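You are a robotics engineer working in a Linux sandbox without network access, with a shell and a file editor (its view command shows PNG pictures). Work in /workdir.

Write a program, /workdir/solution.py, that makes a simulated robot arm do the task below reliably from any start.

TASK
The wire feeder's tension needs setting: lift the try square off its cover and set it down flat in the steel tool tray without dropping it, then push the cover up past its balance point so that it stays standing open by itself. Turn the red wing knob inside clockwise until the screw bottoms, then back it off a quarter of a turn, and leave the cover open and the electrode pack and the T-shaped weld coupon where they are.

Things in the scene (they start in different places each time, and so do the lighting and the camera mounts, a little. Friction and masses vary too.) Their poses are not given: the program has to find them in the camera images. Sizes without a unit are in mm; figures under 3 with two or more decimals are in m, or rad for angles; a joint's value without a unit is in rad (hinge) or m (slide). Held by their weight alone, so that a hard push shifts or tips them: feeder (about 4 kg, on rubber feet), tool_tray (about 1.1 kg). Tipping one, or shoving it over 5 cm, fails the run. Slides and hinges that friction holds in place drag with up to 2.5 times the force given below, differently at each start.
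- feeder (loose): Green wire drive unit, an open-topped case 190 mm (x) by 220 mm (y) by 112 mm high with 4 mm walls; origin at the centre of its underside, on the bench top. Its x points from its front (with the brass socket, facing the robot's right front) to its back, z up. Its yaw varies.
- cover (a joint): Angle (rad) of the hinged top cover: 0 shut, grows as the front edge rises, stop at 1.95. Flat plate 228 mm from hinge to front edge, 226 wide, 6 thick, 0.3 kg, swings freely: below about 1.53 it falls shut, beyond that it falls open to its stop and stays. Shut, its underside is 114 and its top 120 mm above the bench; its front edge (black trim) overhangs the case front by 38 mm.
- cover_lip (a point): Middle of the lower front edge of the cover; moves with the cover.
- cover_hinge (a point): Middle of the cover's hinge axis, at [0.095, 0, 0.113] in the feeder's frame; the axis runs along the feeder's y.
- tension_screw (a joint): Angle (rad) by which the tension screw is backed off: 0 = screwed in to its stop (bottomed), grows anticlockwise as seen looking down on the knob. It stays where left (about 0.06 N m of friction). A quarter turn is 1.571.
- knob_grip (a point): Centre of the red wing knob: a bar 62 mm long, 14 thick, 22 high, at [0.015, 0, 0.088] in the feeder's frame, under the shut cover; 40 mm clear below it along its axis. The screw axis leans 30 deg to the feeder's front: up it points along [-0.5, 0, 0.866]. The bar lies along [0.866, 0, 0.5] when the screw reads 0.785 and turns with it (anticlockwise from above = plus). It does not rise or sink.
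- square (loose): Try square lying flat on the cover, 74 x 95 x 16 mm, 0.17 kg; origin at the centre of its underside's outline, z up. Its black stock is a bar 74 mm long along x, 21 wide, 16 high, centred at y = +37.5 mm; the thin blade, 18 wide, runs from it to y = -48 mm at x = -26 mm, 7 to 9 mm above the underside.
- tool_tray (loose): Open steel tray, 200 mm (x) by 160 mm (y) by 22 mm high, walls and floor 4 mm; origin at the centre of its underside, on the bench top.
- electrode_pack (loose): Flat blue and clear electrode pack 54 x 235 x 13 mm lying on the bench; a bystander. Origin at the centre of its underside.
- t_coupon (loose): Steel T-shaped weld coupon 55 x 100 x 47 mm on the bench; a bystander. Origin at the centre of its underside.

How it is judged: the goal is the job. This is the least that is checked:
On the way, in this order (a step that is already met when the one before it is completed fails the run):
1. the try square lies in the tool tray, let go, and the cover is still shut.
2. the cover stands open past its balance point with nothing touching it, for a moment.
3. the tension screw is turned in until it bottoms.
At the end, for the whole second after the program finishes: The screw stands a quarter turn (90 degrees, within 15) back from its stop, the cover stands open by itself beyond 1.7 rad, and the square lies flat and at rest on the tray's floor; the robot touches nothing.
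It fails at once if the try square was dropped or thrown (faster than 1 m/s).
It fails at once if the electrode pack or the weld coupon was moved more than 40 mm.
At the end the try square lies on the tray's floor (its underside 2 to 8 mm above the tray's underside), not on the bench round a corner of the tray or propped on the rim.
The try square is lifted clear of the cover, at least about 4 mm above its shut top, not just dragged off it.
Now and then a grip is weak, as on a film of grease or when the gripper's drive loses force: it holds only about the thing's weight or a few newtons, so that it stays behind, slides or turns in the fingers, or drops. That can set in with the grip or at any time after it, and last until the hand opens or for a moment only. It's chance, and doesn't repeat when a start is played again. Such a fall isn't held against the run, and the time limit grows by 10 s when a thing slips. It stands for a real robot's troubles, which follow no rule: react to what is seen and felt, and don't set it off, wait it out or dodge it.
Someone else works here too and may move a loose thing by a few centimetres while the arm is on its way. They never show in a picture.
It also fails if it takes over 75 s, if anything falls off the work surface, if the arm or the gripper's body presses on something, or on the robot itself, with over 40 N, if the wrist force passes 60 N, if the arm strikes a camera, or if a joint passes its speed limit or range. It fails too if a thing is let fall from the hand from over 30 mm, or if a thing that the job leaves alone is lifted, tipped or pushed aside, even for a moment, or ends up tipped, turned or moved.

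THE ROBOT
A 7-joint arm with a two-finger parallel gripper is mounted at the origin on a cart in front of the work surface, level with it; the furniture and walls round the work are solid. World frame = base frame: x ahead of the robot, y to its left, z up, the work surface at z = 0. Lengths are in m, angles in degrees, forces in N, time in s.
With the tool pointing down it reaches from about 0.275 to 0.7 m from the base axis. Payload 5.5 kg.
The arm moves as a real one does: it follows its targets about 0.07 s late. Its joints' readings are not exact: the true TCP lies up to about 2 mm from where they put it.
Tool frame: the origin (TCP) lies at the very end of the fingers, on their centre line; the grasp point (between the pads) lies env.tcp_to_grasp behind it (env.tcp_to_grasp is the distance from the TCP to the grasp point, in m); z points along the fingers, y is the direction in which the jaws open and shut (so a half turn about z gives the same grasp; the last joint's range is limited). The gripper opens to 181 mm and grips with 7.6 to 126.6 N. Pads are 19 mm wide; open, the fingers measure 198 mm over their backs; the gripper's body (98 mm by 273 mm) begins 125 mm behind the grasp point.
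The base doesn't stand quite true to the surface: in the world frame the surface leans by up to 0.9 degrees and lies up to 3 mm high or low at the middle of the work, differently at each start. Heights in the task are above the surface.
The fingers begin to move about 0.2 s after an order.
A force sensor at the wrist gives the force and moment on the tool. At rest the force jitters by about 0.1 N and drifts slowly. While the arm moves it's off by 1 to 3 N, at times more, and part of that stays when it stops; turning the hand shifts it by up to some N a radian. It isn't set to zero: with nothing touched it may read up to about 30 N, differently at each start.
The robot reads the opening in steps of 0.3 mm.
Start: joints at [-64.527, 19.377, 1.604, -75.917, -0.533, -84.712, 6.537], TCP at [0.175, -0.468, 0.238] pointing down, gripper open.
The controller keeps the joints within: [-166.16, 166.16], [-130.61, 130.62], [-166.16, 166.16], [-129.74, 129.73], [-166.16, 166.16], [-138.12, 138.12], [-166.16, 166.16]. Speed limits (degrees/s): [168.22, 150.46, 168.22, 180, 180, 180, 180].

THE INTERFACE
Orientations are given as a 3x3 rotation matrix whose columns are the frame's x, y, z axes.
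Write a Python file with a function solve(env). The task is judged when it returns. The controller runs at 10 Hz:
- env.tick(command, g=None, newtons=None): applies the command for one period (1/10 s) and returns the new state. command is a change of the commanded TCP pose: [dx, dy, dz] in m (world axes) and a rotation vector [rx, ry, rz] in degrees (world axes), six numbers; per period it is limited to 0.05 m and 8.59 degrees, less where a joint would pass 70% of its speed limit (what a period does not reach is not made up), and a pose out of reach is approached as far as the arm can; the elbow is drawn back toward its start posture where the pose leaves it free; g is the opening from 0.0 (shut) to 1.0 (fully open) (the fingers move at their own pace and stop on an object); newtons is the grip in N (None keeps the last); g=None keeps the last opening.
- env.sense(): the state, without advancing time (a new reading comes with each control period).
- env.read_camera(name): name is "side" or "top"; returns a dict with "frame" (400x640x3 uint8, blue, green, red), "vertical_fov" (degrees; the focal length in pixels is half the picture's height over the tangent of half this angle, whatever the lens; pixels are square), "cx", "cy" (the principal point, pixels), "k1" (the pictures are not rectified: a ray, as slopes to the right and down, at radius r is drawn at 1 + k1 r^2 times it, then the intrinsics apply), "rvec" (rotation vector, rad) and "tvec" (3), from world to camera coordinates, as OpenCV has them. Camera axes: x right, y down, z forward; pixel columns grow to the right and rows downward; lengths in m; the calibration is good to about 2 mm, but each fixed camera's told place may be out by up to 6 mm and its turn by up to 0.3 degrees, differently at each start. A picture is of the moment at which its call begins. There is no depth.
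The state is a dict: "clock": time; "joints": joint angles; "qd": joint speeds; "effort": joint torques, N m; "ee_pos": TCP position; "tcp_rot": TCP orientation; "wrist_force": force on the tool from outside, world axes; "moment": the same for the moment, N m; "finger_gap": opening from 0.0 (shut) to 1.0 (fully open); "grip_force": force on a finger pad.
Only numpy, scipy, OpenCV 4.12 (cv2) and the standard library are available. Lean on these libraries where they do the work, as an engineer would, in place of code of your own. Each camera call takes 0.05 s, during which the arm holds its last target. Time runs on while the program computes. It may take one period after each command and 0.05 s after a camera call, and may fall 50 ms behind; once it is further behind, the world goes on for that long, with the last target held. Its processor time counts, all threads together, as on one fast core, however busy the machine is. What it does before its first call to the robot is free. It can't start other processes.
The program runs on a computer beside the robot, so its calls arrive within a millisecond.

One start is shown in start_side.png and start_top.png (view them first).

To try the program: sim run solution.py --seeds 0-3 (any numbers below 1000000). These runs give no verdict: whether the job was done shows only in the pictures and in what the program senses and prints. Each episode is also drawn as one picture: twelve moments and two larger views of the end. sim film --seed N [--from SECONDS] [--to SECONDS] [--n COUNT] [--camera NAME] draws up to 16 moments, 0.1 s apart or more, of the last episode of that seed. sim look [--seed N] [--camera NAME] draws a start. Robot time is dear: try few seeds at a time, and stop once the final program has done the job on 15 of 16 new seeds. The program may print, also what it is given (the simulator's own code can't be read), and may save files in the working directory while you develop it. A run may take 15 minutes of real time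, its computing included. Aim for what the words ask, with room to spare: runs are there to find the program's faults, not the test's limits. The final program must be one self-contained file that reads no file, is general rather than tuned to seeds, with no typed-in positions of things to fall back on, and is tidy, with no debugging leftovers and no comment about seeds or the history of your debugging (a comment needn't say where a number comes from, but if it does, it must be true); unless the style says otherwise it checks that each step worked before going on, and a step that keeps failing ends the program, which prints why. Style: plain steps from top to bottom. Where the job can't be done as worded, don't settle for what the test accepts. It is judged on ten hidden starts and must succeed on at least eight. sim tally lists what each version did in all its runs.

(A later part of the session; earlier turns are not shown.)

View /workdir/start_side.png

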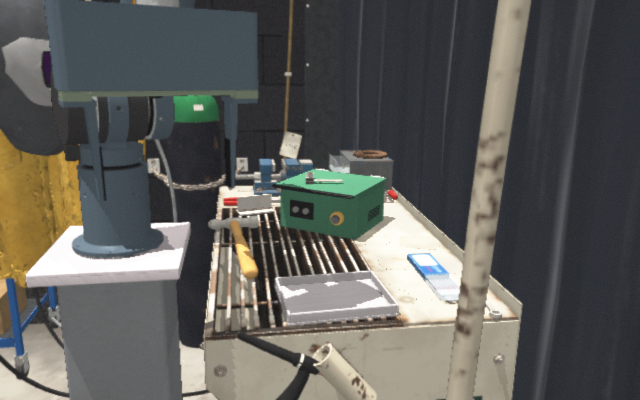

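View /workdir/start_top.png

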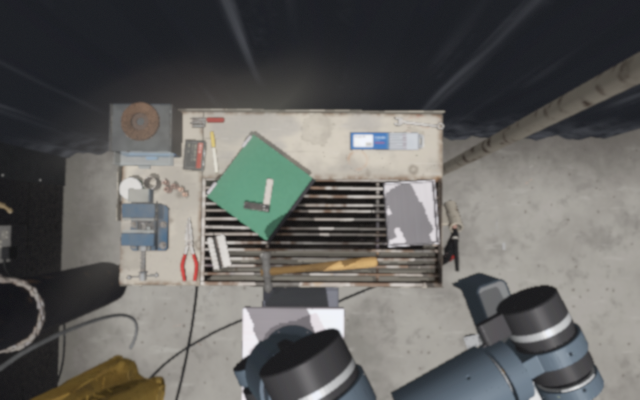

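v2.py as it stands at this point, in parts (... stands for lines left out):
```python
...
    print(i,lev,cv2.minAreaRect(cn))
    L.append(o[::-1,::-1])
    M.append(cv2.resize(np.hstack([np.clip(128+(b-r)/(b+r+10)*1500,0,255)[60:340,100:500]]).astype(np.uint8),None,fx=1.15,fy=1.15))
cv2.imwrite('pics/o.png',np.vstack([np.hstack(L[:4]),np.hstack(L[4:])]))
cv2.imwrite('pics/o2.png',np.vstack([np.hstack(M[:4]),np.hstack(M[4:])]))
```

View /workdir/pics/film_9_0.png

```bash
cd /workdir; cp data/ex.pkl data/ex1.pkl; cat > lg.py <<'E'
import pickle,sys,numpy as np,cv2
np.set_printoptions(suppress=True,linewidth=200)
L,P=pickle.load(open(sys.argv[1],'rb'));f0=L[0]['wrist_force'];m0=L[0]['moment']
for s in L:
    if float(sys.argv[2])<=s['clock']<=float(sys.argv[3]):
        print(f"{s['clock']:.2f} {s['tag']:6}",(s['cp']*1e3).round(1),((s['ee_pos']-s['cp'])*1e3).round(1),(s['wrist_force']-f0).round(1),(s['moment']-m0).round(2),round(s['finger_gap']*181,1),round(s['grip_force'],1))
I=[cv2.putText(p[3]['frame'].copy(),f"{p[0]} {p[2]['clock']:.1f}",(5,20),0,.6,(0,255,255)) for p in P][:16]
while len(I)%4:I.append(I[0]*0)
cv2.imwrite('pics/o.png',np.vstack([np.hstack(I[k:k+4]) for k in range(0,len(I),4)]))
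E
python3 lg.py data/ex.pkl 0 30
```

View /workdir/pics/o.png

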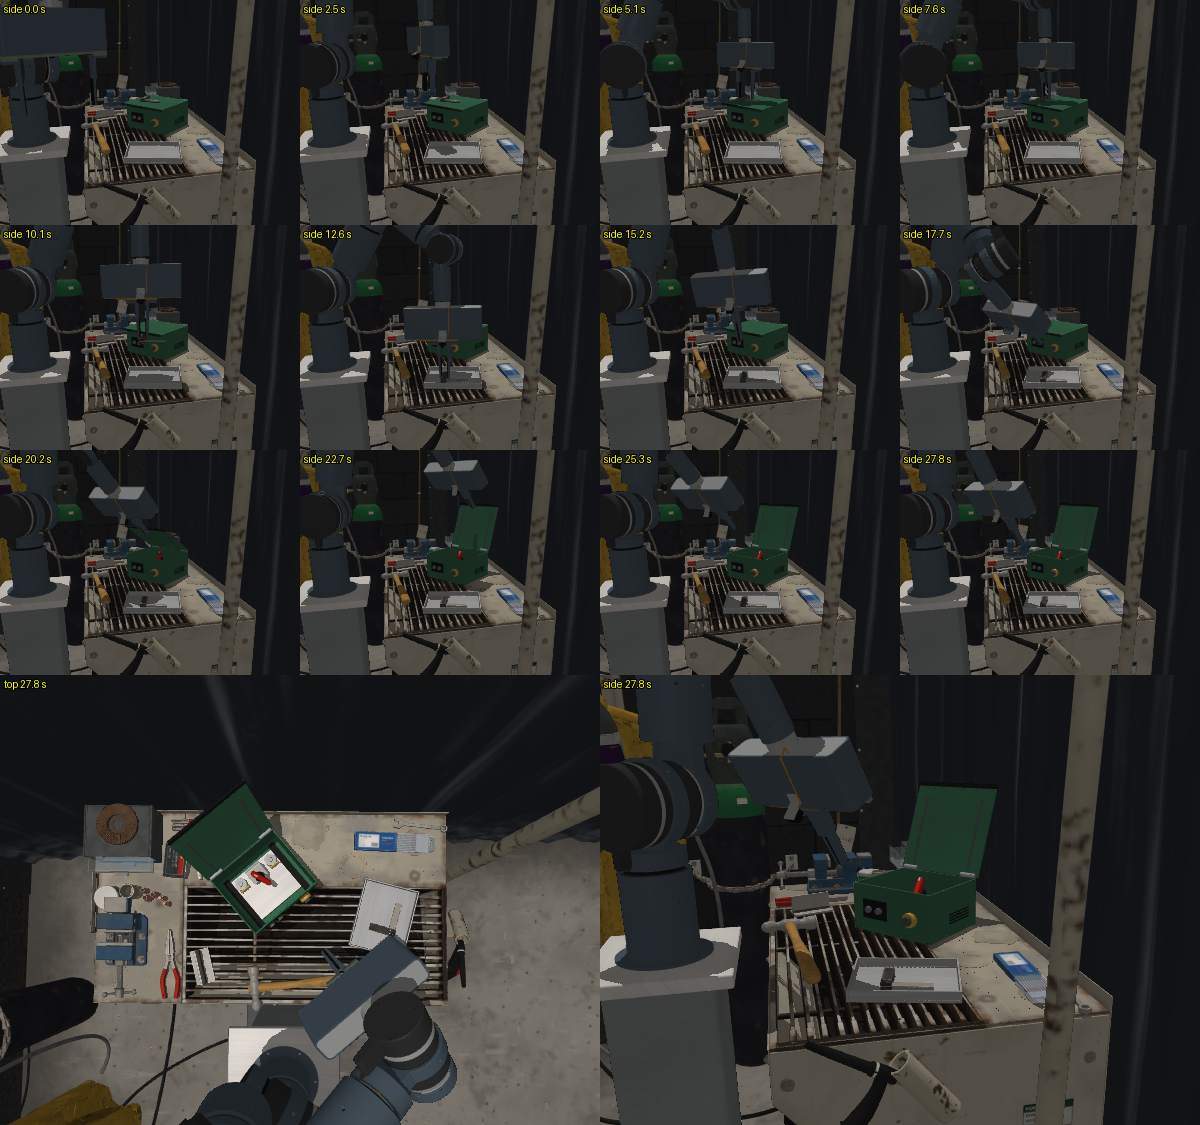

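```text
0.42 to     [ 175.1 -468.   238.1] [-0.  -0.1  0. ] [0. 0. 0.] [0. 0. 0.] 181.0 0.0
0.52 to     [ 175.9 -466.7  237.9] [-0.8 -1.4  0.2] [ 0.2 -0.1 -0.4] [-0.01  0.   -0.01] 181.0 0.0
0.62 to     [ 178.3 -462.6  237.5] [-2.7 -4.1  1.1] [-0.7 -0.5  0. ] [-0.08  0.04  0.01] 167.6 0.0
0.72 to     [ 182.4 -456.   236.8] [-4.5 -5.4  0.9] [-1.4 -0.8 -0.5] [-0.06  0.07 -0.01] 146.6 0.0
0.82 to     [ 188.1 -446.7  235.9] [-5.  -6.1  1. ] [-2.2 -0.3  0.6] [-0.05  0.07 -0.  ] 125.0 0.0
0.92 to     [ 195.2 -434.9  234.6] [-4.4 -7.   1.3] [-1.3 -0.9 -1.3] [-0.07  0.04 -0.02] 103.3 0.0
1.02 to     [ 203.9 -420.8  233.2] [-4.3 -7.9  1.4] [-0.4  0.1 -0.2] [-0.07  0.06 -0.01] 81.3 0.0
1.12 to     [ 213.8 -404.4  231.5] [-5.  -9.   1.6] [-2.6  0.6 -0.1] [-0.05  0.06 -0.02] 63.7 0.0
1.22 to     [ 225.1 -386.   229.6] [ -6.  -10.3   1.8] [-1.4  0.2 -1.1] [-0.07  0.08 -0.01] 60.3 0.0
1.32 to     [ 237.5 -365.6  227.4] [ -6.7 -11.4   2. ] [-4.9 -0.1 -0.7] [-0.07  0.11 -0.01] 60.0 0.0
1.42 to     [ 251.  -343.5  225.2] [ -7.4 -12.3   2.2] [-4.7 -0.3 -1.5] [-0.09  0.14 -0.01] 60.0 0.0
1.52 to     [ 265.4 -319.9  222.7] [ -8.  -13.1   2.4] [-4.   0.8 -0.3] [-0.1   0.15 -0.02] 60.0 0.0
1.62 to     [ 280.6 -295.1  220.1] [ -8.6 -14.    2.6] [-5.8  0.3  0.9] [-0.13  0.16 -0.02] 60.0 0.0
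1.72 to     [ 296.3 -269.2  217.5] [ -9.2 -14.8   2.8] [-5.6  0.6 -0.4] [-0.14  0.17 -0.01] 60.0 0.0
1.82 to     [ 312.6 -242.5  214.7] [ -9.6 -15.4   3. ] [-7.3 -1.2 -1.1] [-0.16  0.2  -0.02] 60.0 0.0
1.92 to     [ 329.2 -215.3  211.9] [ -9.9 -15.9   3.1] [-6.4 -2.3  0.5] [-0.19  0.21 -0.03] 60.0 0.0
2.02 to     [ 345.9 -187.8  209. ] [-10.  -16.    3.3] [-8.2 -3.2  0. ] [-0.22  0.21 -0.02] 60.0 0.0
2.12 to     [ 362.7 -160.4  206.2] [ -9.8 -15.4   3.3] [-9.8 -4.1  0.6] [-0.26  0.22 -0.01] 60.0 0.0
2.22 to     [ 379.3 -133.2  203.4] [ -9.4 -15.2   4.8] [-11.1  -5.6   0.3] [-0.29  0.24 -0.02] 60.0 0.0
2.32 to     [ 395.6 -106.5  200.6] [-10.4 -14.8   5.1] [-10.1  -3.6   2.5] [-0.3   0.18 -0.02] 60.0 0.0
2.42 to     [411.3 -80.6 197.9] [-14.  -14.    2.9] [-10.2  -5.5  -0.4] [-0.33  0.26 -0.03] 60.0 0.0
2.52 to     [426.5 -55.8 195.3] [-14.1 -13.6   2.5] [-11.3  -7.4  -0.6] [-0.37  0.2  -0.02] 60.0 0.0
2.62 to     [440.9 -32.2 192.9] [-13.4 -13.1   2.5] [-10.5  -7.9  -0.3] [-0.36  0.18 -0.02] 60.0 0.0
2.72 to     [454.4 -10.1 190.6] [-12.7 -12.4   2.4] [-9.9 -6.5 -1.7] [-0.4   0.17 -0.02] 60.0 0.0
2.82 to     [466.8  10.3 188.5] [-11.1 -11.3   2.3] [-10.2  -8.6  -0.1] [-0.42  0.15 -0.01] 60.0 0.0
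2.92 to     [478.   28.7 186.6] [-8.8 -9.7  2.2] [-8.5 -9.5 -0.5] [-0.42  0.1  -0.02] 60.0 0.0
3.02 to     [488.   45.1 184.9] [-8.1 -8.4  2.1] [-10.9 -12.3   1. ] [-0.44  0.13 -0.02] 60.0 0.0
3.12 to     [496.7  59.3 183.4] [-7.1 -7.3  2.2] [ -9.8 -10.6  -0.7] [-0.44  0.15 -0.03] 60.0 0.0
3.22 to     [503.8  71.  182.2] [-5.  -6.   1.9] [-10.1 -12.2   0.6] [-0.47  0.1  -0.  ] 60.0 0.0
3.32 to     [509.5  80.3 181.3] [-3.6 -4.6  1. ] [ -8.9 -13.1  -0.4] [-0.48  0.08 -0.02] 60.0 0.0
3.42 to     [513.6  87.  180.6] [-2.5 -1.7  0.3] [-10.7 -12.3   0.2] [-0.5   0.08 -0.01] 60.0 0.0
3.52 to     [516.   91.  180.1] [-1.4  1.6  0.2] [ -9.2 -10.8  -0.7] [-0.41  0.07 -0.02] 60.0 0.0
3.62 to     [516.8  92.3 180. ] [-0.3  1.3  0.3] [ -9.8 -12.1  -1. ] [-0.5   0.08 -0.03] 60.0 0.0
3.72 to     [516.8  92.3 180. ] [ 0.6 -0.9  0.6] [ -9.8 -12.5  -0.5] [-0.52  0.09 -0.01] 60.0 0.0
3.82 to     [516.8  92.3 180. ] [ 1.  -2.7  1.1] [ -9.3 -12.7  -0.1] [-0.57  0.1  -0.02] 60.0 0.0
4.02 dn     [516.8  92.3 178.5] [-0.2 -1.   1.8] [ -9.8 -11.4   0.4] [-0.46  0.09 -0.01] 60.0 0.0
4.12 dn     [516.8  92.3 174.2] [-1.1 -1.   4. ] [-10.  -12.8   0.2] [-0.52  0.16 -0.01] 60.0 0.0
4.22 dn     [516.8  92.3 167.5] [ 3.  -0.5  7.2] [ -8.7 -12.9   1.4] [-0.53  0.02 -0.02] 60.0 0.0
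4.32 dn     [516.8  92.3 159.3] [ 3.5 -0.   7.8] [ -9.3 -12.2   0.1] [-0.52  0.07 -0.02] 60.0 0.0
4.42 dn     [516.8  92.3 150.7] [ 1.4 -0.1  6.3] [-10.7 -11.9  -0.3] [-0.52  0.14 -0.02] 60.0 0.0
4.52 dn     [516.8  92.3 142.5] [ 0.5 -0.2  5.2] [ -9.7 -12.4  -0.5] [-0.53  0.11 -0.02] 60.0 0.0
4.62 dn     [516.8  92.3 135.8] [ 0.2 -0.4  3.9] [-10.  -12.6  -0.3] [-0.54  0.12 -0.02] 60.0 0.0
4.72 dn     [516.8  92.3 131.5] [-0.1 -0.4  2.4] [ -9.9 -12.6  -0.1] [-0.53  0.11 -0.03] 60.0 0.0
4.82 dn     [516.8  92.3 130. ] [-0.3 -0.4  0.7] [ -9.8 -12.4  -0.6] [-0.52  0.1  -0.03] 60.0 0.0
4.92 dn     [516.8  92.3 130. ] [-1.  -0.7 -0.5] [ -9.4 -12.3  -0.1] [-0.52  0.07 -0.03] 60.0 0.0
5.02 dn     [516.8  92.3 130. ] [-2.5 -1.  -1. ] [ -9.6 -12.5  -0.3] [-0.52  0.09 -0.03] 60.0 0.0
5.12 dn     [516.8  92.3 130. ] [-3.5 -1.3 -1.5] [-10.3 -12.5  -0.4] [-0.52  0.14 -0.01] 60.0 0.0
5.22 dn     [516.8  92.3 128.5] [-2.1 -1.   0.3] [ -9.5 -12.9   0.6] [-0.53  0.1  -0.01] 60.0 0.0
5.32 dn     [516.8  92.3 127. ] [-1.1 -0.7  0.8] [ -9.4 -12.4  -0.5] [-0.52  0.08 -0.01] 60.0 0.0
5.42 dn     [516.8  92.3 125.5] [-0.8 -0.6  0.7] [ -9.9 -12.2  -0.4] [-0.54  0.11 -0.01] 60.0 0.0
5.52 dn     [516.8  92.3 124. ] [-0.5 -0.5  0.8] [ -9.9 -12.8   0.1] [-0.53  0.1  -0.03] 60.0 0.0
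5.62 dn     [516.8  92.3 122.5] [-0.4 -0.5  1.2] [-13.1 -11.4  23.7] [0.19 1.64 0.01] 60.0 12.0
5.72 dn     [516.8  92.3 122.5] [-0.3 -0.4  1.2] [-15.5 -12.1  25. ] [0.06 2.41 0.04] 60.0 12.6
5.82 dn     [516.8  92.3 122.5] [-0.3 -0.5  1.2] [-13.6 -11.9  21.2] [0.08 1.86 0.06] 60.0 10.7
5.92 dn     [516.8  92.3 122.5] [-0.3 -0.4  1.2] [-14.7 -12.1  22.8] [0.04 2.21 0.08] 60.0 11.5
6.02 dn     [516.8  92.2 123.3] [-0.2 -0.3  0.5] [-17.1 -12.8  17.7] [-0.31  2.73  0.16] 60.0 8.9
6.12 dn     [516.6  92.  124.9] [ 0.4  0.  -0.7] [ -9.4 -11.9  -0.4] [-0.49  0.05 -0.02] 60.0 0.0
6.22 dn     [516.5  91.9 125.7] [ 2.   0.4 -0.2] [ -9.5 -13.1   0. ] [-0.54  0.07 -0.03] 60.0 0.0
6.32 dn     [516.5  91.9 125.7] [1.7 0.2 0.5] [ -9.9 -12.5   0.1] [-0.53  0.11 -0.02] 60.0 0.0
6.42 dn     [516.5  91.9 125.7] [ 1.  -0.   0.4] [ -9.8 -12.3  -0.3] [-0.52  0.1  -0.02] 60.0 0.0
6.52 close  [516.5  91.9 125.7] [ 0.6 -0.1  0.3] [ -9.8 -12.4  -0.2] [-0.51  0.1  -0.02] 60.0 0.0
6.62 close  [516.5  91.9 125.7] [ 0.4 -0.2  0.3] [ -9.6 -12.2  -0.1] [-0.53  0.1  -0.01] 60.0 0.0
6.72 close  [516.5  91.9 125.7] [ 0.3 -0.2  0.3] [ -9.6 -12.3  -0. ] [-0.52  0.1  -0.03] 46.7 0.0
6.82 close  [516.5  91.9 125.7] [ 0.1 -0.2  0.4] [-11.1 -11.1  -0.6] [-0.34  0.31 -0.03] 25.7 0.1
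6.92 close  [516.5  91.9 125.7] [ 0.2 -0.2  0.4] [-10.  -12.1  -0.3] [-0.52  0.16 -0.02] 19.7 39.4
7.02 close  [516.5  91.9 125.7] [ 0.2 -0.3  0.4] [-10.  -12.2  -0.4] [-0.53  0.19 -0.03] 19.7 39.4
7.12 close  [516.5  91.9 125.7] [ 0.1 -0.3  0.4] [ -9.8 -12.   -0.9] [-0.5   0.06 -0.02] 19.7 39.4
7.22 close  [516.5  91.9 125.7] [ 0.  -0.3  0.4] [ -9.8 -12.   -0.8] [-0.5   0.1  -0.02] 19.7 39.4
7.32 close  [516.5  91.9 125.7] [ 0.  -0.3  0.4] [ -9.8 -12.1  -0.9] [-0.51  0.12 -0.02] 19.7 39.4
7.42 close  [516.5  91.9 125.7] [ 0.  -0.3  0.4] [ -9.9 -12.   -1.1] [-0.51  0.15 -0.02] 19.7 39.4
7.52 close  [516.5  91.9 125.7] [ 0.  -0.3  0.4] [ -9.8 -12.1  -1.1] [-0.51  0.15 -0.02] 19.7 39.4
7.62 lift   [516.5  91.9 129.4] [-0.6 -0.5 -2.4] [ -9.8 -12.1  -2.6] [-0.48  0.13 -0.02] 19.7 39.4
7.72 lift   [516.5  91.9 138.2] [-1.6 -0.8 -7.6] [-10.  -12.   -3.5] [-0.51  0.12 -0.02] 19.7 39.4
7.82 lift   [516.5  91.9 147. ] [-1.2 -0.5 -8.2] [ -9.3 -11.9  -2.6] [-0.5   0.07 -0.03] 19.7 39.4
7.92 lift   [516.5  91.9 150.7] [ 0.5 -0.1 -2.6] [ -9.3 -10.9  -0.4] [-0.47  0.03 -0.01] 19.7 39.4
8.02 lift   [516.5  91.9 150.7] [ 0.9 -0.1  1.2] [ -9.7 -12.5  -1.1] [-0.49  0.07 -0.02] 19.7 39.4
8.12 lift   [516.5  91.9 150.7] [ 0.6 -0.2  1.3] [ -9.7 -12.2  -2. ] [-0.49  0.09 -0.01] 19.7 39.4
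8.32 carry  [516.   89.4 150.7] [0.9 2.  1.3] [ -9.8 -12.2  -1.8] [-0.48  0.1  -0.03] 19.7 39.4
8.42 carry  [514.3  82.1 150.7] [2.2 7.4 1.5] [-10.1 -11.2  -1.9] [-0.34  0.12 -0.01] 19.7 39.4
8.52 carry  [511.7  70.  150.7] [ 2.7 10.4  1.2] [ -9.9 -10.8  -1.9] [-0.41  0.07 -0.01] 19.7 39.4
8.62 carry  [508.1  53.6 150.7] [ 2.7 12.3  0.9] [ -9.2 -13.3  -2.8] [-0.45  0.09 -0.02] 19.7 39.4
8.72 carry  [503.6  33.3 150.7] [ 3.4 14.3  1.2] [ -8.9 -12.4  -0.5] [-0.42  0.06 -0.02] 19.7 39.4
8.82 carry  [498.4   9.7 150.7] [ 4.  16.1  1.5] [ -9.2 -11.8  -3.2] [-0.42  0.09 -0.03] 19.7 39.4
8.92 carry  [492.5 -16.6 150.7] [ 4.5 17.6  1.6] [ -9.8 -12.5  -0.9] [-0.46  0.06 -0.02] 19.7 39.4
9.02 carry  [486.3 -45.  150.7] [ 4.8 18.5  1.8] [ -9.5 -13.1  -1.3] [-0.48  0.07 -0.01] 19.7 39.4
9.12 carry  [479.8 -74.5 150.7] [ 5.1 18.9  2. ] [ -9.9 -14.   -0.8] [-0.5   0.07 -0.01] 19.7 39.4
9.22 carry  [ 473.2 -104.5  150.7] [ 5.2 18.9  2.1] [ -9.6 -14.9  -3.3] [-0.51  0.07  0.  ] 19.7 39.4
9.32 carry  [ 466.6 -134.   150.7] [ 4.4 18.4  2.4] [ -8.4 -13.9  -2.4] [-0.53  0.04 -0.01] 19.7 39.4
9.42 carry  [ 460.4 -162.4  150.7] [ 2.1 17.8  2.2] [ -9.4 -14.3  -0.9] [-0.54  0.15 -0.02] 19.7 39.4
9.52 carry  [ 454.6 -188.7  150.7] [ 2.7 16.2  2.4] [ -8.9 -14.2  -2.5] [-0.6  -0.02 -0.01] 19.7 39.4
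9.62 carry  [ 449.3 -212.4  150.7] [ 2.7 14.3  2.4] [ -6.5 -14.7  -1.2] [-0.58  0.05 -0.02] 19.7 39.4
9.72 carry  [ 444.9 -232.7  150.7] [ 2.1 12.2  2.1] [ -9.2 -15.   -2.8] [-0.58  0.05 -0.02] 19.7 39.4
9.82 carry  [ 441.3 -249.   150.7] [1.2 9.3 2. ] [ -7.8 -15.   -2.5] [-0.6   0.05 -0.02] 19.7 39.4
9.92 carry  [ 438.6 -261.1  150.7] [0. 6. 2.] [ -8.3 -14.7  -2.5] [-0.62  0.05 -0.02] 19.7 39.4
10.02 carry  [ 437.  -268.4  150.7] [-1.3  2.5  2. ] [ -8.8 -14.5  -2.9] [-0.61  0.07 -0.02] 19.7 39.4
10.12 carry  [ 436.4 -270.9  150.7] [-1.7 -0.5  1.6] [ -7.8 -15.3  -2. ] [-0.64  0.06 -0.02] 19.7 39.4
10.22 carry  [ 436.4 -270.9  150.7] [-0.7 -0.3  0.9] [ -8.3 -14.8  -2.1] [-0.56  0.02 -0.01] 19.7 39.4
10.32 carry  [ 436.4 -270.9  150.7] [0.2 1.  0.6] [ -7.9 -15.   -1.9] [-0.53  0.02 -0.02] 19.7 39.4
10.52 carry  [ 436.4 -270.9  145.7] [0.4 1.1 5.1] [ -9.7 -14.1  -1.5] [-0.43  0.27 -0.  ] 19.7 39.4
10.62 carry  [ 436.4 -270.9  131.6] [ 5.3 -1.6 13.5] [ -5.9 -16.3   0.3] [-0.64 -0.16 -0.01] 19.7 39.4
10.72 carry  [ 436.4 -270.9  110.4] [ 5.2 -1.8 17.4] [ -7.7 -15.5   1.1] [-0.54  0.03 -0.03] 19.7 39.4
10.82 carry  [ 436.4 -270.9   85.3] [ 4.7 -1.9 18.8] [ -8.4 -16.6  -1.3] [-0.53  0.02 -0.03] 19.7 39.4
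10.92 carry  [ 436.4 -270.9   60.3] [ 4.  -2.4 17.9] [ -6.7 -15.4  -2.3] [-0.5   0.03 -0.02] 19.7 39.4
11.02 carry  [ 436.4 -270.9   39.1] [ 2.9 -2.7 14.5] [ -7.8 -15.4  -2. ] [-0.52  0.08 -0.02] 19.7 39.4
11.12 carry  [ 436.4 -270.9   25. ] [ 1.9 -2.3  9.1] [ -9.1 -15.6  -3.5] [-0.52  0.09 -0.01] 19.7 39.4
11.22 carry  [ 436.4 -270.9   20. ] [ 1.2 -1.5  2.4] [ -8.8 -14.   -4.5] [-0.5   0.03 -0.01] 19.7 39.4
11.32 carry  [ 436.4 -270.9   20. ] [ 0.7 -1.2 -0.4] [ -8.3 -15.2  -1.6] [-0.56 -0.   -0.01] 19.7 39.4
11.42 carry  [ 436.4 -270.9   20. ] [ 0.3 -1.2 -0.4] [ -8.3 -15.1  -2.1] [-0.56  0.02 -0.01] 19.7 39.4
11.52 put    [ 436.4 -270.9   20. ] [ 0.1 -0.6 -0.7] [ -8.3 -14.8  -2.2] [-0.52  0.02 -0.01] 19.7 39.4
11.62 put    [ 436.4 -270.9   18.5] [ 0.1 -0.3  0.5] [ -8.3 -14.8  -1.7] [-0.53  0.02 -0.02] 19.7 39.4
11.72 put    [ 436.4 -270.9   17. ] [ 0.5 -0.4  1.4] [ -8.  -14.9  -1.8] [-0.52  0.05 -0.01] 19.7 39.4
11.82 put    [ 436.4 -270.9   15.5] [ 0.8 -0.6  2.4] [ -8.1 -14.9  -2. ] [-0.53  0.03 -0.01] 19.7 39.4
11.92 put    [ 436.4 -270.9   14. ] [ 1.4 -0.9  3.5] [ -7.4 -14.7  -1.7] [-0.52  0.02 -0.01] 19.7 39.4
12.02 put    [ 436.4 -270.9   12.5] [ 1.5 -1.   3.7] [ -7.8 -15.2  -2.1] [-0.55  0.03 -0.01] 19.7 39.4
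12.12 put    [ 436.4 -270.9   11. ] [ 1.  -0.7  2.8] [ -7.7 -14.9  -1.7] [-0.53  0.03  0.  ] 19.7 39.4
12.22 put    [ 436.4 -270.9    9.5] [ 0.4 -0.5  1.9] [ -8.  -14.9  -1.9] [-0.53  0.04 -0.01] 19.7 39.4
12.32 put    [ 436.4 -270.9    8. ] [ 0.1 -0.3  1.4] [ -8.  -14.3  -2. ] [-0.52  0.03 -0.02] 19.7 39.4
12.42 put    [ 436.4 -270.9    6.5] [ 0.1 -0.3  1.3] [ -8.6 -14.2  -1.8] [-0.52  0.05 -0.01] 19.7 39.4
12.52 put    [ 436.4 -270.9    5. ] [ 0.1 -0.4  2.3] [-12.3  -4.5  54.6] [ 2.3   1.37 -0.02] 19.7 39.6
12.62 put    [ 436.4 -270.9    5. ] [ 0.6 -0.9  2.4] [-12.6  -7.6  46.3] [ 1.44  1.46 -0.07] 19.7 39.6
12.72 put    [ 436.4 -270.9    5. ] [ 0.6 -1.   2.4] [-12.6  -7.9  44.5] [ 1.33  1.47 -0.06] 19.7 39.6
12.82 open   [ 436.4 -270.9    5. ] [ 0.6 -1.   2.3] [-12.7  -8.4  44.4] [ 1.21  1.53 -0.06] 19.7 39.6
12.92 open   [ 436.4 -270.9    5. ] [ 0.7 -1.   2.4] [-12.9  -8.8  44.3] [ 1.1   1.58 -0.07] 19.7 39.6
13.02 open   [ 436.4 -270.9    5. ] [ 0.6 -1.   1.2] [ -7.7 -15.4  -0.3] [-0.58  0.04 -0.02] 33.3 0.0
13.12 open   [ 436.4 -270.9    5. ] [ 0.4 -0.9  0.6] [ -4.1 -15.   14.6] [-0.49 -0.74 -0.05] 43.7 7.4
13.22 open   [ 436.4 -270.9    5. ] [ 0.5 -0.9  0.6] [ -3.3 -15.8  15.1] [-0.73 -0.9  -0.01] 44.7 7.5
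13.32 open   [ 436.4 -270.9    5. ] [ 0.5 -0.9  0.6] [ -3.2 -15.9  15.1] [-0.75 -0.9  -0.03] 45.0 7.6
13.42 open   [ 436.4 -270.9    5. ] [ 0.5 -0.9  0.6] [ -3.1 -15.9  15. ] [-0.79 -0.95 -0.01] 45.0 7.5
13.52 open   [ 436.4 -270.9    9.9] [ 0.5 -0.9 -4.4] [ -2.  -16.5  14.3] [-0.97 -1.21 -0.  ] 45.0 7.2
13.62 open   [ 436.4 -270.9   24. ] [ -6.3   2.6 -15.6] [-10.1 -13.5  -4.1] [-0.5   0.19 -0.  ] 45.0 0.0
13.72 open   [ 436.4 -270.9   45.1] [ -7.7   4.  -21.2] [ -8.9 -13.6  -2. ] [-0.56  0.02  0.  ] 45.0 0.0
13.82 open   [ 436.4 -270.9   70. ] [ -5.7   3.8 -22. ] [ -9.1 -15.9  -0.9] [-0.59 -0.02 -0.01] 45.0 0.0
13.92 open   [ 436.4 -270.9   94.9] [ -4.3   3.9 -20.4] [ -9.  -16.1  -0.4] [-0.59 -0.01 -0.01] 45.0 0.0
14.02 open   [ 436.4 -270.9  116. ] [ -3.7   3.  -16.8] [ -9.  -15.1   0.9] [-0.61 -0.   -0.02] 45.0 0.0
14.12 open   [ 436.4 -270.9  130.1] [ -2.7   2.7 -11.8] [ -7.6 -14.8   1.4] [-0.61 -0.02 -0.03] 45.0 0.0
14.22 open   [ 436.4 -270.9  135. ] [-1.8  2.5 -5.7] [ -7.6 -14.9   0.8] [-0.58  0.01 -0.02] 45.0 0.0
14.32 open   [ 436.4 -270.9  135. ] [-1.3  1.9 -2.3] [ -8.  -14.7   0.6] [-0.55 -0.01  0.  ] 45.0 0.0
14.42 open   [ 436.4 -270.9  135. ] [-1.4  1.5 -2.2] [ -8.  -14.7  -0.3] [-0.56  0.03 -0.02] 45.0 0.0
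14.52 open   [ 436.4 -270.9  135. ] [-1.3  0.9 -1.9] [ -8.  -14.7  -0. ] [-0.58  0.02 -0.  ] 45.0 0.0
14.62 pre    [ 436.3 -269.   134.9] [-0.9 -1.8 -1. ] [ -8.  -14.8  -0.6] [-0.54  0.02 -0.01] 45.0 0.0
14.72 pre    [ 435.9 -263.2  134.4] [ 1.  -5.7  1.2] [ -8.2 -15.1  -0.8] [-0.58  0.04 -0.01] 31.7 0.0
14.82 pre    [ 435.2 -253.9  133.7] [ 2.4 -7.4  3. ] [ -8.3 -14.    0.4] [-0.63  0.04 -0.03] 10.7 0.0
14.92 pre    [ 434.3 -241.3  132.8] [ 2.3 -9.1  3.1] [ -8.3 -15.3  -1.8] [-0.74  0.12 -0.03] 1.3 0.0
15.02 pre    [ 433.1 -226.   131.7] [  2.7 -10.3   3.1] [ -8.8 -15.3  -2.6] [-0.83  0.18 -0.02] 0.3 0.0
15.12 pre    [ 431.9 -208.5  130.4] [  3.7 -10.6   3.3] [ -8.4 -13.2  -1.2] [-0.92  0.28 -0.03] 0.3 0.0
15.22 pre    [ 430.5 -189.5  129. ] [  4.7 -10.1   3.5] [ -7.9 -12.8  -2.9] [-0.99  0.39 -0.03] 0.3 0.0
15.32 pre    [ 429.  -169.8  127.5] [  4.7 -10.4   3.8] [ -9.7 -12.5  -3.6] [-1.11  0.51 -0.01] 0.3 0.0
15.42 pre    [ 427.6 -150.1  126. ] [  4.3 -10.8   4. ] [ -8.9 -12.7  -1.8] [-1.23  0.68 -0.  ] 0.3 0.0
15.52 pre    [ 426.2 -131.1  124.6] [  3.9 -10.5   4.1] [-10.1 -11.3  -3.7] [-1.3  0.8  0. ] 0.3 0.0
15.62 pre    [ 424.9 -113.6  123.3] [ 3.5 -9.7  4. ] [ -6.8 -10.7  -3.6] [-1.37  0.92  0.  ] 0.3 0.0
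15.72 pre    [423.8 -98.3 122.2] [ 3.1 -8.5  3.9] [-8.4 -9.6 -3.8] [-1.42  1.05  0.02] 0.3 0.0
15.82 pre    [422.9 -85.7 121.3] [ 3.  -7.2  4.4] [-8.7 -9.  -5.3] [-1.46  1.19  0.06] 0.3 0.0
15.92 pre    [422.2 -76.4 120.6] [ 3.1 -6.   5.5] [-7.9 -8.  -6. ] [-1.44  1.24  0.07] 0.3 0.0
16.02 pre    [421.7 -70.6 120.1] [ 2.8 -4.2  5.2] [-9.2 -8.6 -5.5] [-1.48  1.3   0.05] 0.3 0.0
16.12 pre    [421.6 -68.7 120. ] [ 2.2 -1.9  4.2] [-8.4 -8.  -5.2] [-1.49  1.32  0.05] 0.3 0.0
16.22 pre    [421.6 -68.7 120. ] [ 1.5 -0.8  2.7] [-8.2 -8.  -5.5] [-1.48  1.29  0.06] 0.3 0.0
16.32 pre    [421.6 -68.7 120. ] [ 1.3 -1.4  2. ] [-8.3 -8.2 -5.1] [-1.5   1.27  0.03] 0.3 0.0
16.52 pre    [423.8 -66.8 115.2] [-0.6 -3.8  4.5] [-8.3 -7.9 -4.2] [-1.49  1.23  0.01] 0.3 0.0
16.62 pre    [429.5 -62.  102.7] [-3.2 -9.   9.2] [-9.  -9.8 -4.6] [-1.53  1.24 -0.06] 0.3 0.0
16.72 pre    [436.5 -56.   87.3] [-4.5 -9.3 10.4] [-8.5 -7.2 -5.2] [-1.49  1.28  0.  ] 0.3 0.0
16.82 pre    [442.3 -51.1  74.8] [-4.4 -6.2  7.2] [-7.8 -7.3 -5. ] [-1.47  1.3   0.04] 0.3 0.0
16.92 pre    [444.4 -49.2  70. ] [-3.2 -2.1  1. ] [-8.  -7.5 -7.2] [-1.5   1.32  0.05] 0.3 0.0
17.02 pre    [444.4 -49.2  70. ] [-1.6 -0.3 -1.7] [-8.  -8.3 -4.8] [-1.49  1.24  0.01] 0.3 0.0
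17.12 pre    [444.4 -49.2  70. ] [-1.3  0.  -1.5] [-8.3 -8.  -4.8] [-1.5   1.28  0.03] 0.3 0.0
17.22 in     [445.3 -48.5  70. ] [-1.4 -0.4 -0.6] [-8.4 -8.4 -5.4] [-1.51  1.28  0.02] 0.3 0.0
17.32 in     [447.9 -46.3  70. ] [-2.2 -2.2 -0.2] [-8.7 -8.5 -5.3] [-1.51  1.3   0.03] 0.3 0.0
17.42 in     [452.  -42.8  70. ] [-2.9 -3.7  0. ] [-8.9 -8.7 -6.1] [-1.54  1.31  0.01] 0.3 0.0
17.52 in     [457.1 -38.5  70. ] [-2.8 -3.7  0.3] [-8.2 -7.7 -6.5] [-1.52  1.29  0.02] 0.3 0.0
17.62 in     [462.7 -33.7  70. ] [-2.7 -3.5  0.5] [-8.1 -7.5 -5.6] [-1.51  1.26  0.03] 0.3 0.0
17.72 in     [468.3 -28.9  70. ] [-2.7 -3.1  0.6] [-9.3 -7.5 -5.2] [-1.49  1.27  0.01] 0.3 0.0
17.82 in     [473.4 -24.5  70. ] [-2.6 -2.3  0.5] [-8.1 -8.3 -5.2] [-1.49  1.26  0.03] 0.3 0.0
17.92 in     [477.5 -21.1  70. ] [-2.4 -1.3  0.4] [-7.8 -7.4 -5.3] [-1.48  1.26  0.  ] 0.3 0.0
18.02 in     [480.1 -18.9  70. ] [-2.1 -0.1  0.2] [-8.4 -7.8 -5.3] [-1.48  1.24  0.01] 0.3 0.0
18.12 in     [481.  -18.1  70. ] [-1.6  1.2  0.1] [-8.  -7.9 -5.3] [-1.49  1.25  0.01] 0.3 0.0
18.22 in     [481.  -18.1  70. ] [-1.   2.4  0.3] [-8.5 -8.5 -5.4] [-1.51  1.27  0.02] 0.3 0.0
18.32 in     [481.  -18.1  70. ] [-0.8  2.9  0.4] [-8.1 -8.2 -5.3] [-1.5   1.25  0.02] 0.3 0.0
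18.42 up     [481.  -18.1  70. ] [-0.8  2.2  0.3] [-8.8 -8.1 -5. ] [-1.49  1.29  0.03] 0.3 0.0
18.52 up     [481.  -18.1  72. ] [-0.1 -0.2 -1.5] [-8.5 -8.4 -5.2] [-1.5   1.27  0.01] 0.3 0.0
18.62 up     [481.  -18.1  74. ] [ 0.8 -0.4 -1.8] [-8.6 -7.6 -5.5] [-1.49  1.31  0.03] 0.3 0.0
18.72 up     [481.  -18.1  76. ] [ 0.9 -0.2 -1.4] [-8.4 -8.  -5.4] [-1.5   1.3   0.02] 0.3 0.0
18.82 up     [481.  -18.1  78. ] [ 0.7 -0.3 -0.9] [-8.3 -7.2 -5.4] [-1.52  1.29  0.03] 0.3 0.0
18.92 up     [481.  -18.1  80. ] [ 0.5 -0.4 -0.7] [-7.6 -8.4 -6.9] [-1.71  1.48 -0.02] 0.3 0.6
19.07 arc    [482.7 -16.6 102.3] [ -3.2  -0.2 -16.7] [-10.3 -11.6 -10.9] [-2.42  1.75 -0.39] 0.3 1.4
19.17 arc    [482.5 -16.8 113. ] [-0.6  0.2 -7.8] [-11.   -7.9  -4.6] [-1.48  1.74  0.38] 0.3 1.0
19.27 arc    [482.7 -16.6 123.7] [ 0.9 -0.8 -4.2] [-9.2 -8.4 -6.7] [-1.67  1.45 -0.01] 0.3 0.6
19.37 arc    [483.3 -16.1 134.4] [ 0.1 -0.8 -5.1] [-8.3 -8.8 -8.1] [-1.75  1.49 -0.04] 0.3 0.6
19.47 arc    [484.4 -15.2 145.1] [-0.5 -0.9 -5.9] [-8.9 -8.4 -7.4] [-1.72  1.5   0.  ] 0.3 0.6
19.57 arc    [485.9 -13.9 155.6] [-0.8 -1.1 -5.9] [-7.9 -8.5 -7.2] [-1.72  1.5   0.  ] 0.3 0.6
19.67 arc    [487.8 -12.3 166.1] [-1.  -1.3 -5.7] [-8.4 -7.8 -7.7] [-1.71  1.48  0.  ] 0.3 0.6
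19.77 arc    [490.1 -10.3 176.3] [-1.2 -1.5 -5.5] [-8.3 -8.6 -6.8] [-1.71  1.51  0.  ] 0.3 0.6
19.87 arc    [492.8  -8.  186.5] [-1.5 -1.8 -5.4] [-9.1 -9.1 -7.9] [-1.71  1.52  0.02] 0.3 0.6
19.97 arc    [496.   -5.3 196.4] [-1.9 -2.5 -5.3] [-8.6 -8.8 -6.7] [-1.68  1.54  0.06] 0.3 0.6
20.07 arc    [499.5  -2.3 206.1] [-2.4 -3.6 -5.2] [-8.1 -7.8 -7.8] [-1.64  1.54  0.06] 0.3 0.6
20.17 arc    [503.4   1.  215.5] [-2.9 -5.2 -5.1] [-8.6 -8.9 -6.7] [-1.67  1.58  0.09] 0.3 0.6
20.27 arc    [507.7   4.6 224.7] [-3.2 -6.1 -5. ] [-8.3 -9.2 -6.8] [-1.71  1.53  0.02] 0.3 0.6
20.37 arc    [512.3   8.6 233.5] [-3.3 -6.1 -4.7] [-8.5 -9.2 -6.5] [-1.75  1.5  -0.02] 0.3 0.6
20.47 arc    [517.3  12.8 242. ] [-3.5 -6.3 -4.4] [-8.5 -8.4 -6.9] [-1.73  1.5  -0.01] 0.3 0.6
20.57 arc    [522.6  17.3 250.2] [-3.6 -6.5 -4.2] [-8.2 -8.2 -7. ] [-1.72  1.51  0.01] 0.3 0.6
20.67 arc    [528.2  22.1 258. ] [-3.9 -6.6 -4. ] [-7.8 -8.7 -7.8] [-1.83  1.52 -0.08] 0.3 0.7
20.77 arc    [534.1  27.2 265.3] [-4.4 -6.5 -3.7] [-9.  -9.1 -7.1] [-1.89  1.46 -0.17] 0.3 0.6
20.87 arc    [540.3  32.5 272.3] [-5.3 -5.8 -3.5] [-7.8 -9.6 -6.5] [-1.89  1.43 -0.21] 0.3 0.6
20.97 arc    [546.8  38.  278.8] [-6.2 -5.3 -3.3] [-7.7 -9.6 -7.2] [-1.83  1.48 -0.08] 0.3 0.6
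21.07 arc    [553.5  43.7 284.9] [-6.4 -5.4 -3.1] [-8.  -9.2 -6.4] [-1.76  1.51 -0.02] 0.3 0.5
21.17 arc    [560.5  49.7 290.5] [-6.6 -5.6 -2.9] [-7.9 -8.6 -6.3] [-1.75  1.54  0.01] 0.3 0.5
21.27 arc    [567.7  55.8 295.7] [-6.7 -5.8 -2.2] [-8.  -8.3 -6.2] [-1.73  1.53  0.02] 0.3 0.5
21.37 arc    [575.   62.1 300.3] [-6.8 -6.  -0.8] [-8.9 -8.5 -5.8] [-1.69  1.51  0.02] 0.3 0.4
21.47 arc    [582.6  68.5 304.4] [-6.8 -6.2  1.1] [-8.8 -9.1 -5.9] [-1.66  1.48  0.02] 0.3 0.4
21.57 arc    [590.3  75.1 308. ] [-6.6 -6.4  2. ] [-9.1 -7.6 -6.1] [-1.58  1.51  0.14] 0.3 0.3
21.67 arc    [598.1  81.8 311. ] [-5.6 -5.7  1.4] [-8.7 -8.  -5.3] [-1.55  1.29  0.01] 0.3 0.3
21.77 arc    [606.1  88.5 313.5] [-5.1 -4.9  0.3] [-8.3 -7.6 -4.1] [-1.52  1.27  0.  ] 0.3 0.2
21.87 arc    [614.1  95.4 315.5] [-4.9 -4.5 -0.3] [-8.3 -8.6 -3.8] [-1.52  1.26 -0.01] 0.3 0.2
21.97 arc    [622.2 102.3 316.9] [-4.7 -4.4 -0.2] [-9.2 -7.8 -5.3] [-1.59  1.36  0.02] 0.3 0.1
22.07 arc    [630.3 109.2 317.7] [-4.7 -4.2  0. ] [-8.  -8.5 -4.5] [-1.56  1.31  0.01] 0.3 0.1
22.17 arc    [638.5 116.2 318. ] [-4.5 -4.2  0.4] [-8.6 -7.8 -5.7] [-1.53  1.3   0.03] 0.3 0.1
22.27 arc    [646.7 123.1 317.7] [-4.4 -4.1  0.7] [-8.4 -8.  -4.5] [-1.51  1.29  0.02] 0.3 0.0
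22.37 arc    [654.8 130.1 316.9] [-4.4 -4.1  1. ] [-8.5 -6.9 -5.3] [-1.49  1.26  0.02] 0.3 0.0
22.47 arc    [662.9 137.  315.5] [-4.4 -4.1  1.2] [-9.  -7.8 -5.1] [-1.5   1.27  0.03] 0.3 0.0
22.57 arc    [662.9 137.  315.5] [ 0.5  2.1 -0.6] [-7.5 -7.6 -5.1] [-1.47  1.22  0.01] 0.3 0.0
22.67 arc    [662.9 137.  315.5] [ 0.2  3.9 -1.3] [-8.5 -7.9 -5.9] [-1.51  1.31  0.06] 0.3 0.0
22.77 arc    [662.9 137.  315.5] [ 0.1  2.3 -1.4] [-8.4 -8.1 -4.9] [-1.48  1.25  0.03] 0.3 0.0
22.87 arc    [662.9 137.  315.5] [ 0.2 -0.3 -1.4] [-8.  -7.5 -5.4] [-1.52  1.28  0.02] 0.3 0.0
22.97 arc    [662.9 137.  315.5] [ 0.8 -1.5 -0.4] [-8.5 -8.3 -5.2] [-1.5   1.24 -0.  ] 0.3 0.0
23.07 arc    [662.9 137.  315.5] [ 0.9 -1.8  0.1] [-8.5 -8.4 -4.7] [-1.5   1.27  0.03] 0.3 0.0
23.17 arc    [662.9 137.  315.5] [ 0.9 -1.4  0.7] [-8.4 -8.1 -5.4] [-1.48  1.27 -0.  ] 0.3 0.0
23.27 arc    [662.9 137.  315.5] [ 0.5 -0.9  1.2] [-8.5 -8.1 -5.3] [-1.5   1.28  0.02] 0.3 0.0
23.37 arc    [662.9 137.  315.5] [ 0.4 -0.7  1.6] [-8.2 -7.9 -5.1] [-1.52  1.29  0.01] 0.3 0.0
23.47 arc    [662.9 137.  315.5] [ 0.3 -0.6  2. ] [-8.5 -8.2 -5.1] [-1.49  1.27  0.03] 0.3 0.0
23.67 back   [660.7 135.1 314.8] [2.1 1.6 2.3] [-8.7 -7.8 -5.2] [-1.47  1.26  0.05] 0.3 0.0
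23.77 back   [654.3 129.6 313. ] [7.  6.1 4. ] [-7.1 -6.6 -3.6] [-1.39  1.11 -0.  ] 0.3 0.0
23.87 back   [643.9 120.7 310. ] [8.6 8.8 1.8] [-7.9 -7.4 -5.4] [-1.48  1.26  0.07] 0.3 0.0
23.97 back   [629.8 108.8 305.9] [10.  10.1  1.8] [-7.2 -8.4 -5.6] [-1.49  1.25  0.03] 0.3 0.0
24.07 back   [612.7  94.2 300.9] [12.  11.3  3.1] [-8.8 -6.7 -6.4] [-1.47  1.2   0.01] 0.3 0.0
24.17 back   [593.1  77.5 295.3] [13.3 12.2  3.9] [-8.2 -7.9 -4.8] [-1.48  1.24  0.03] 0.3 0.0
24.27 back   [571.9  59.4 289.1] [14.2 12.6  4.4] [-6.8 -8.2 -4.8] [-1.5   1.25  0.03] 0.3 0.0
24.37 back   [549.9  40.6 282.7] [14.7 12.5  4.7] [-9.2 -8.1 -4.8] [-1.5   1.25  0.  ] 0.3 0.0
24.47 back   [527.8  21.8 276.4] [14.6 12.   4.8] [-9.2 -9.1 -4.5] [-1.51  1.25  0.01] 0.3 0.0
24.57 back   [506.6   3.8 270.2] [14.1 11.   4.7] [-7.5 -8.1 -3.9] [-1.51  1.28  0.01] 0.3 0.0
24.67 back   [487.1 -12.9 264.5] [13.1  9.5  5.4] [-9.5 -7.6 -5.4] [-1.55  1.32  0.02] 0.3 0.0
24.77 back   [469.9 -27.5 259.6] [11.9  7.6  6.6] [-9.6 -9.2 -5.5] [-1.53  1.3   0.01] 0.3 0.0
24.87 back   [455.9 -39.5 255.5] [10.2  5.5  6.2] [-8.9 -8.2 -5.7] [-1.54  1.32  0.02] 0.3 0.0
24.97 back   [445.4 -48.4 252.5] [8.5 3.5 5.5] [-9.3 -8.5 -5.5] [-1.54  1.33 -0.02] 0.3 0.0
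25.07 back   [439.  -53.9 250.6] [6.8 1.5 4.9] [-8.  -8.7 -5.7] [-1.55  1.3  -0.01] 0.3 0.0
25.17 back   [436.8 -55.7 250. ] [ 3.8 -0.5  3.4] [-8.3 -8.6 -5.3] [-1.51  1.3   0.01] 0.3 0.0
25.27 back   [436.8 -55.7 250. ] [ 0.8 -2.9  1.6] [-8.7 -9.5 -5.2] [-1.53  1.32 -0.02] 0.3 0.0
25.37 back   [436.8 -55.7 250. ] [ 0.3 -1.4  0.5] [-8.3 -8.2 -4.9] [-1.48  1.26  0.01] 0.3 0.0
25.57 back   [433.8 -58.3 247.5] [1.2 2.3 0.8] [-7.7 -8.6 -5.8] [-1.52  1.26  0.01] 0.3 0.0
25.67 back   [425.4 -65.5 240.6] [3.2 5.4 3.1] [-9.2 -7.9 -4.6] [-1.46  1.22  0.02] 0.3 0.0
25.77 back   [413.2 -75.9 230.6] [4.6 6.4 4.6] [-8.4 -7.6 -3.3] [-1.42  1.19  0.02] 0.3 0.0
25.87 back   [399.6 -87.5 219.4] [4.9 6.7 5.3] [-8.1 -8.9 -4.6] [-1.35  1.12  0.02] 0.3 0.0
25.97 back   [387.4 -97.9 209.4] [4.7 5.5 5.4] [-9.5 -8.6 -3.4] [-1.27  1.06  0.02] 0.3 0.0
26.07 back   [ 379.  -105.1  202.5] [3.5 3.2 4.6] [-9.6 -9.7 -2.9] [-1.25  0.98 -0.  ] 0.3 0.0
26.17 back   [ 375.9 -107.6  200. ] [0.4 1.  1.9] [-9.3 -9.2 -4.7] [-1.2   0.99  0.03] 0.3 0.0
26.27 back   [ 375.9 -107.6  200. ] [-0.9 -0.3  0.3] [-9.5 -9.1 -4.2] [-1.21  0.98  0.02] 0.3 0.0
26.37 back   [ 375.9 -107.6  200. ] [-0.3  0.2  0.3] [-9.4 -9.6 -3.9] [-1.19  0.94  0.02] 0.3 0.0
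```

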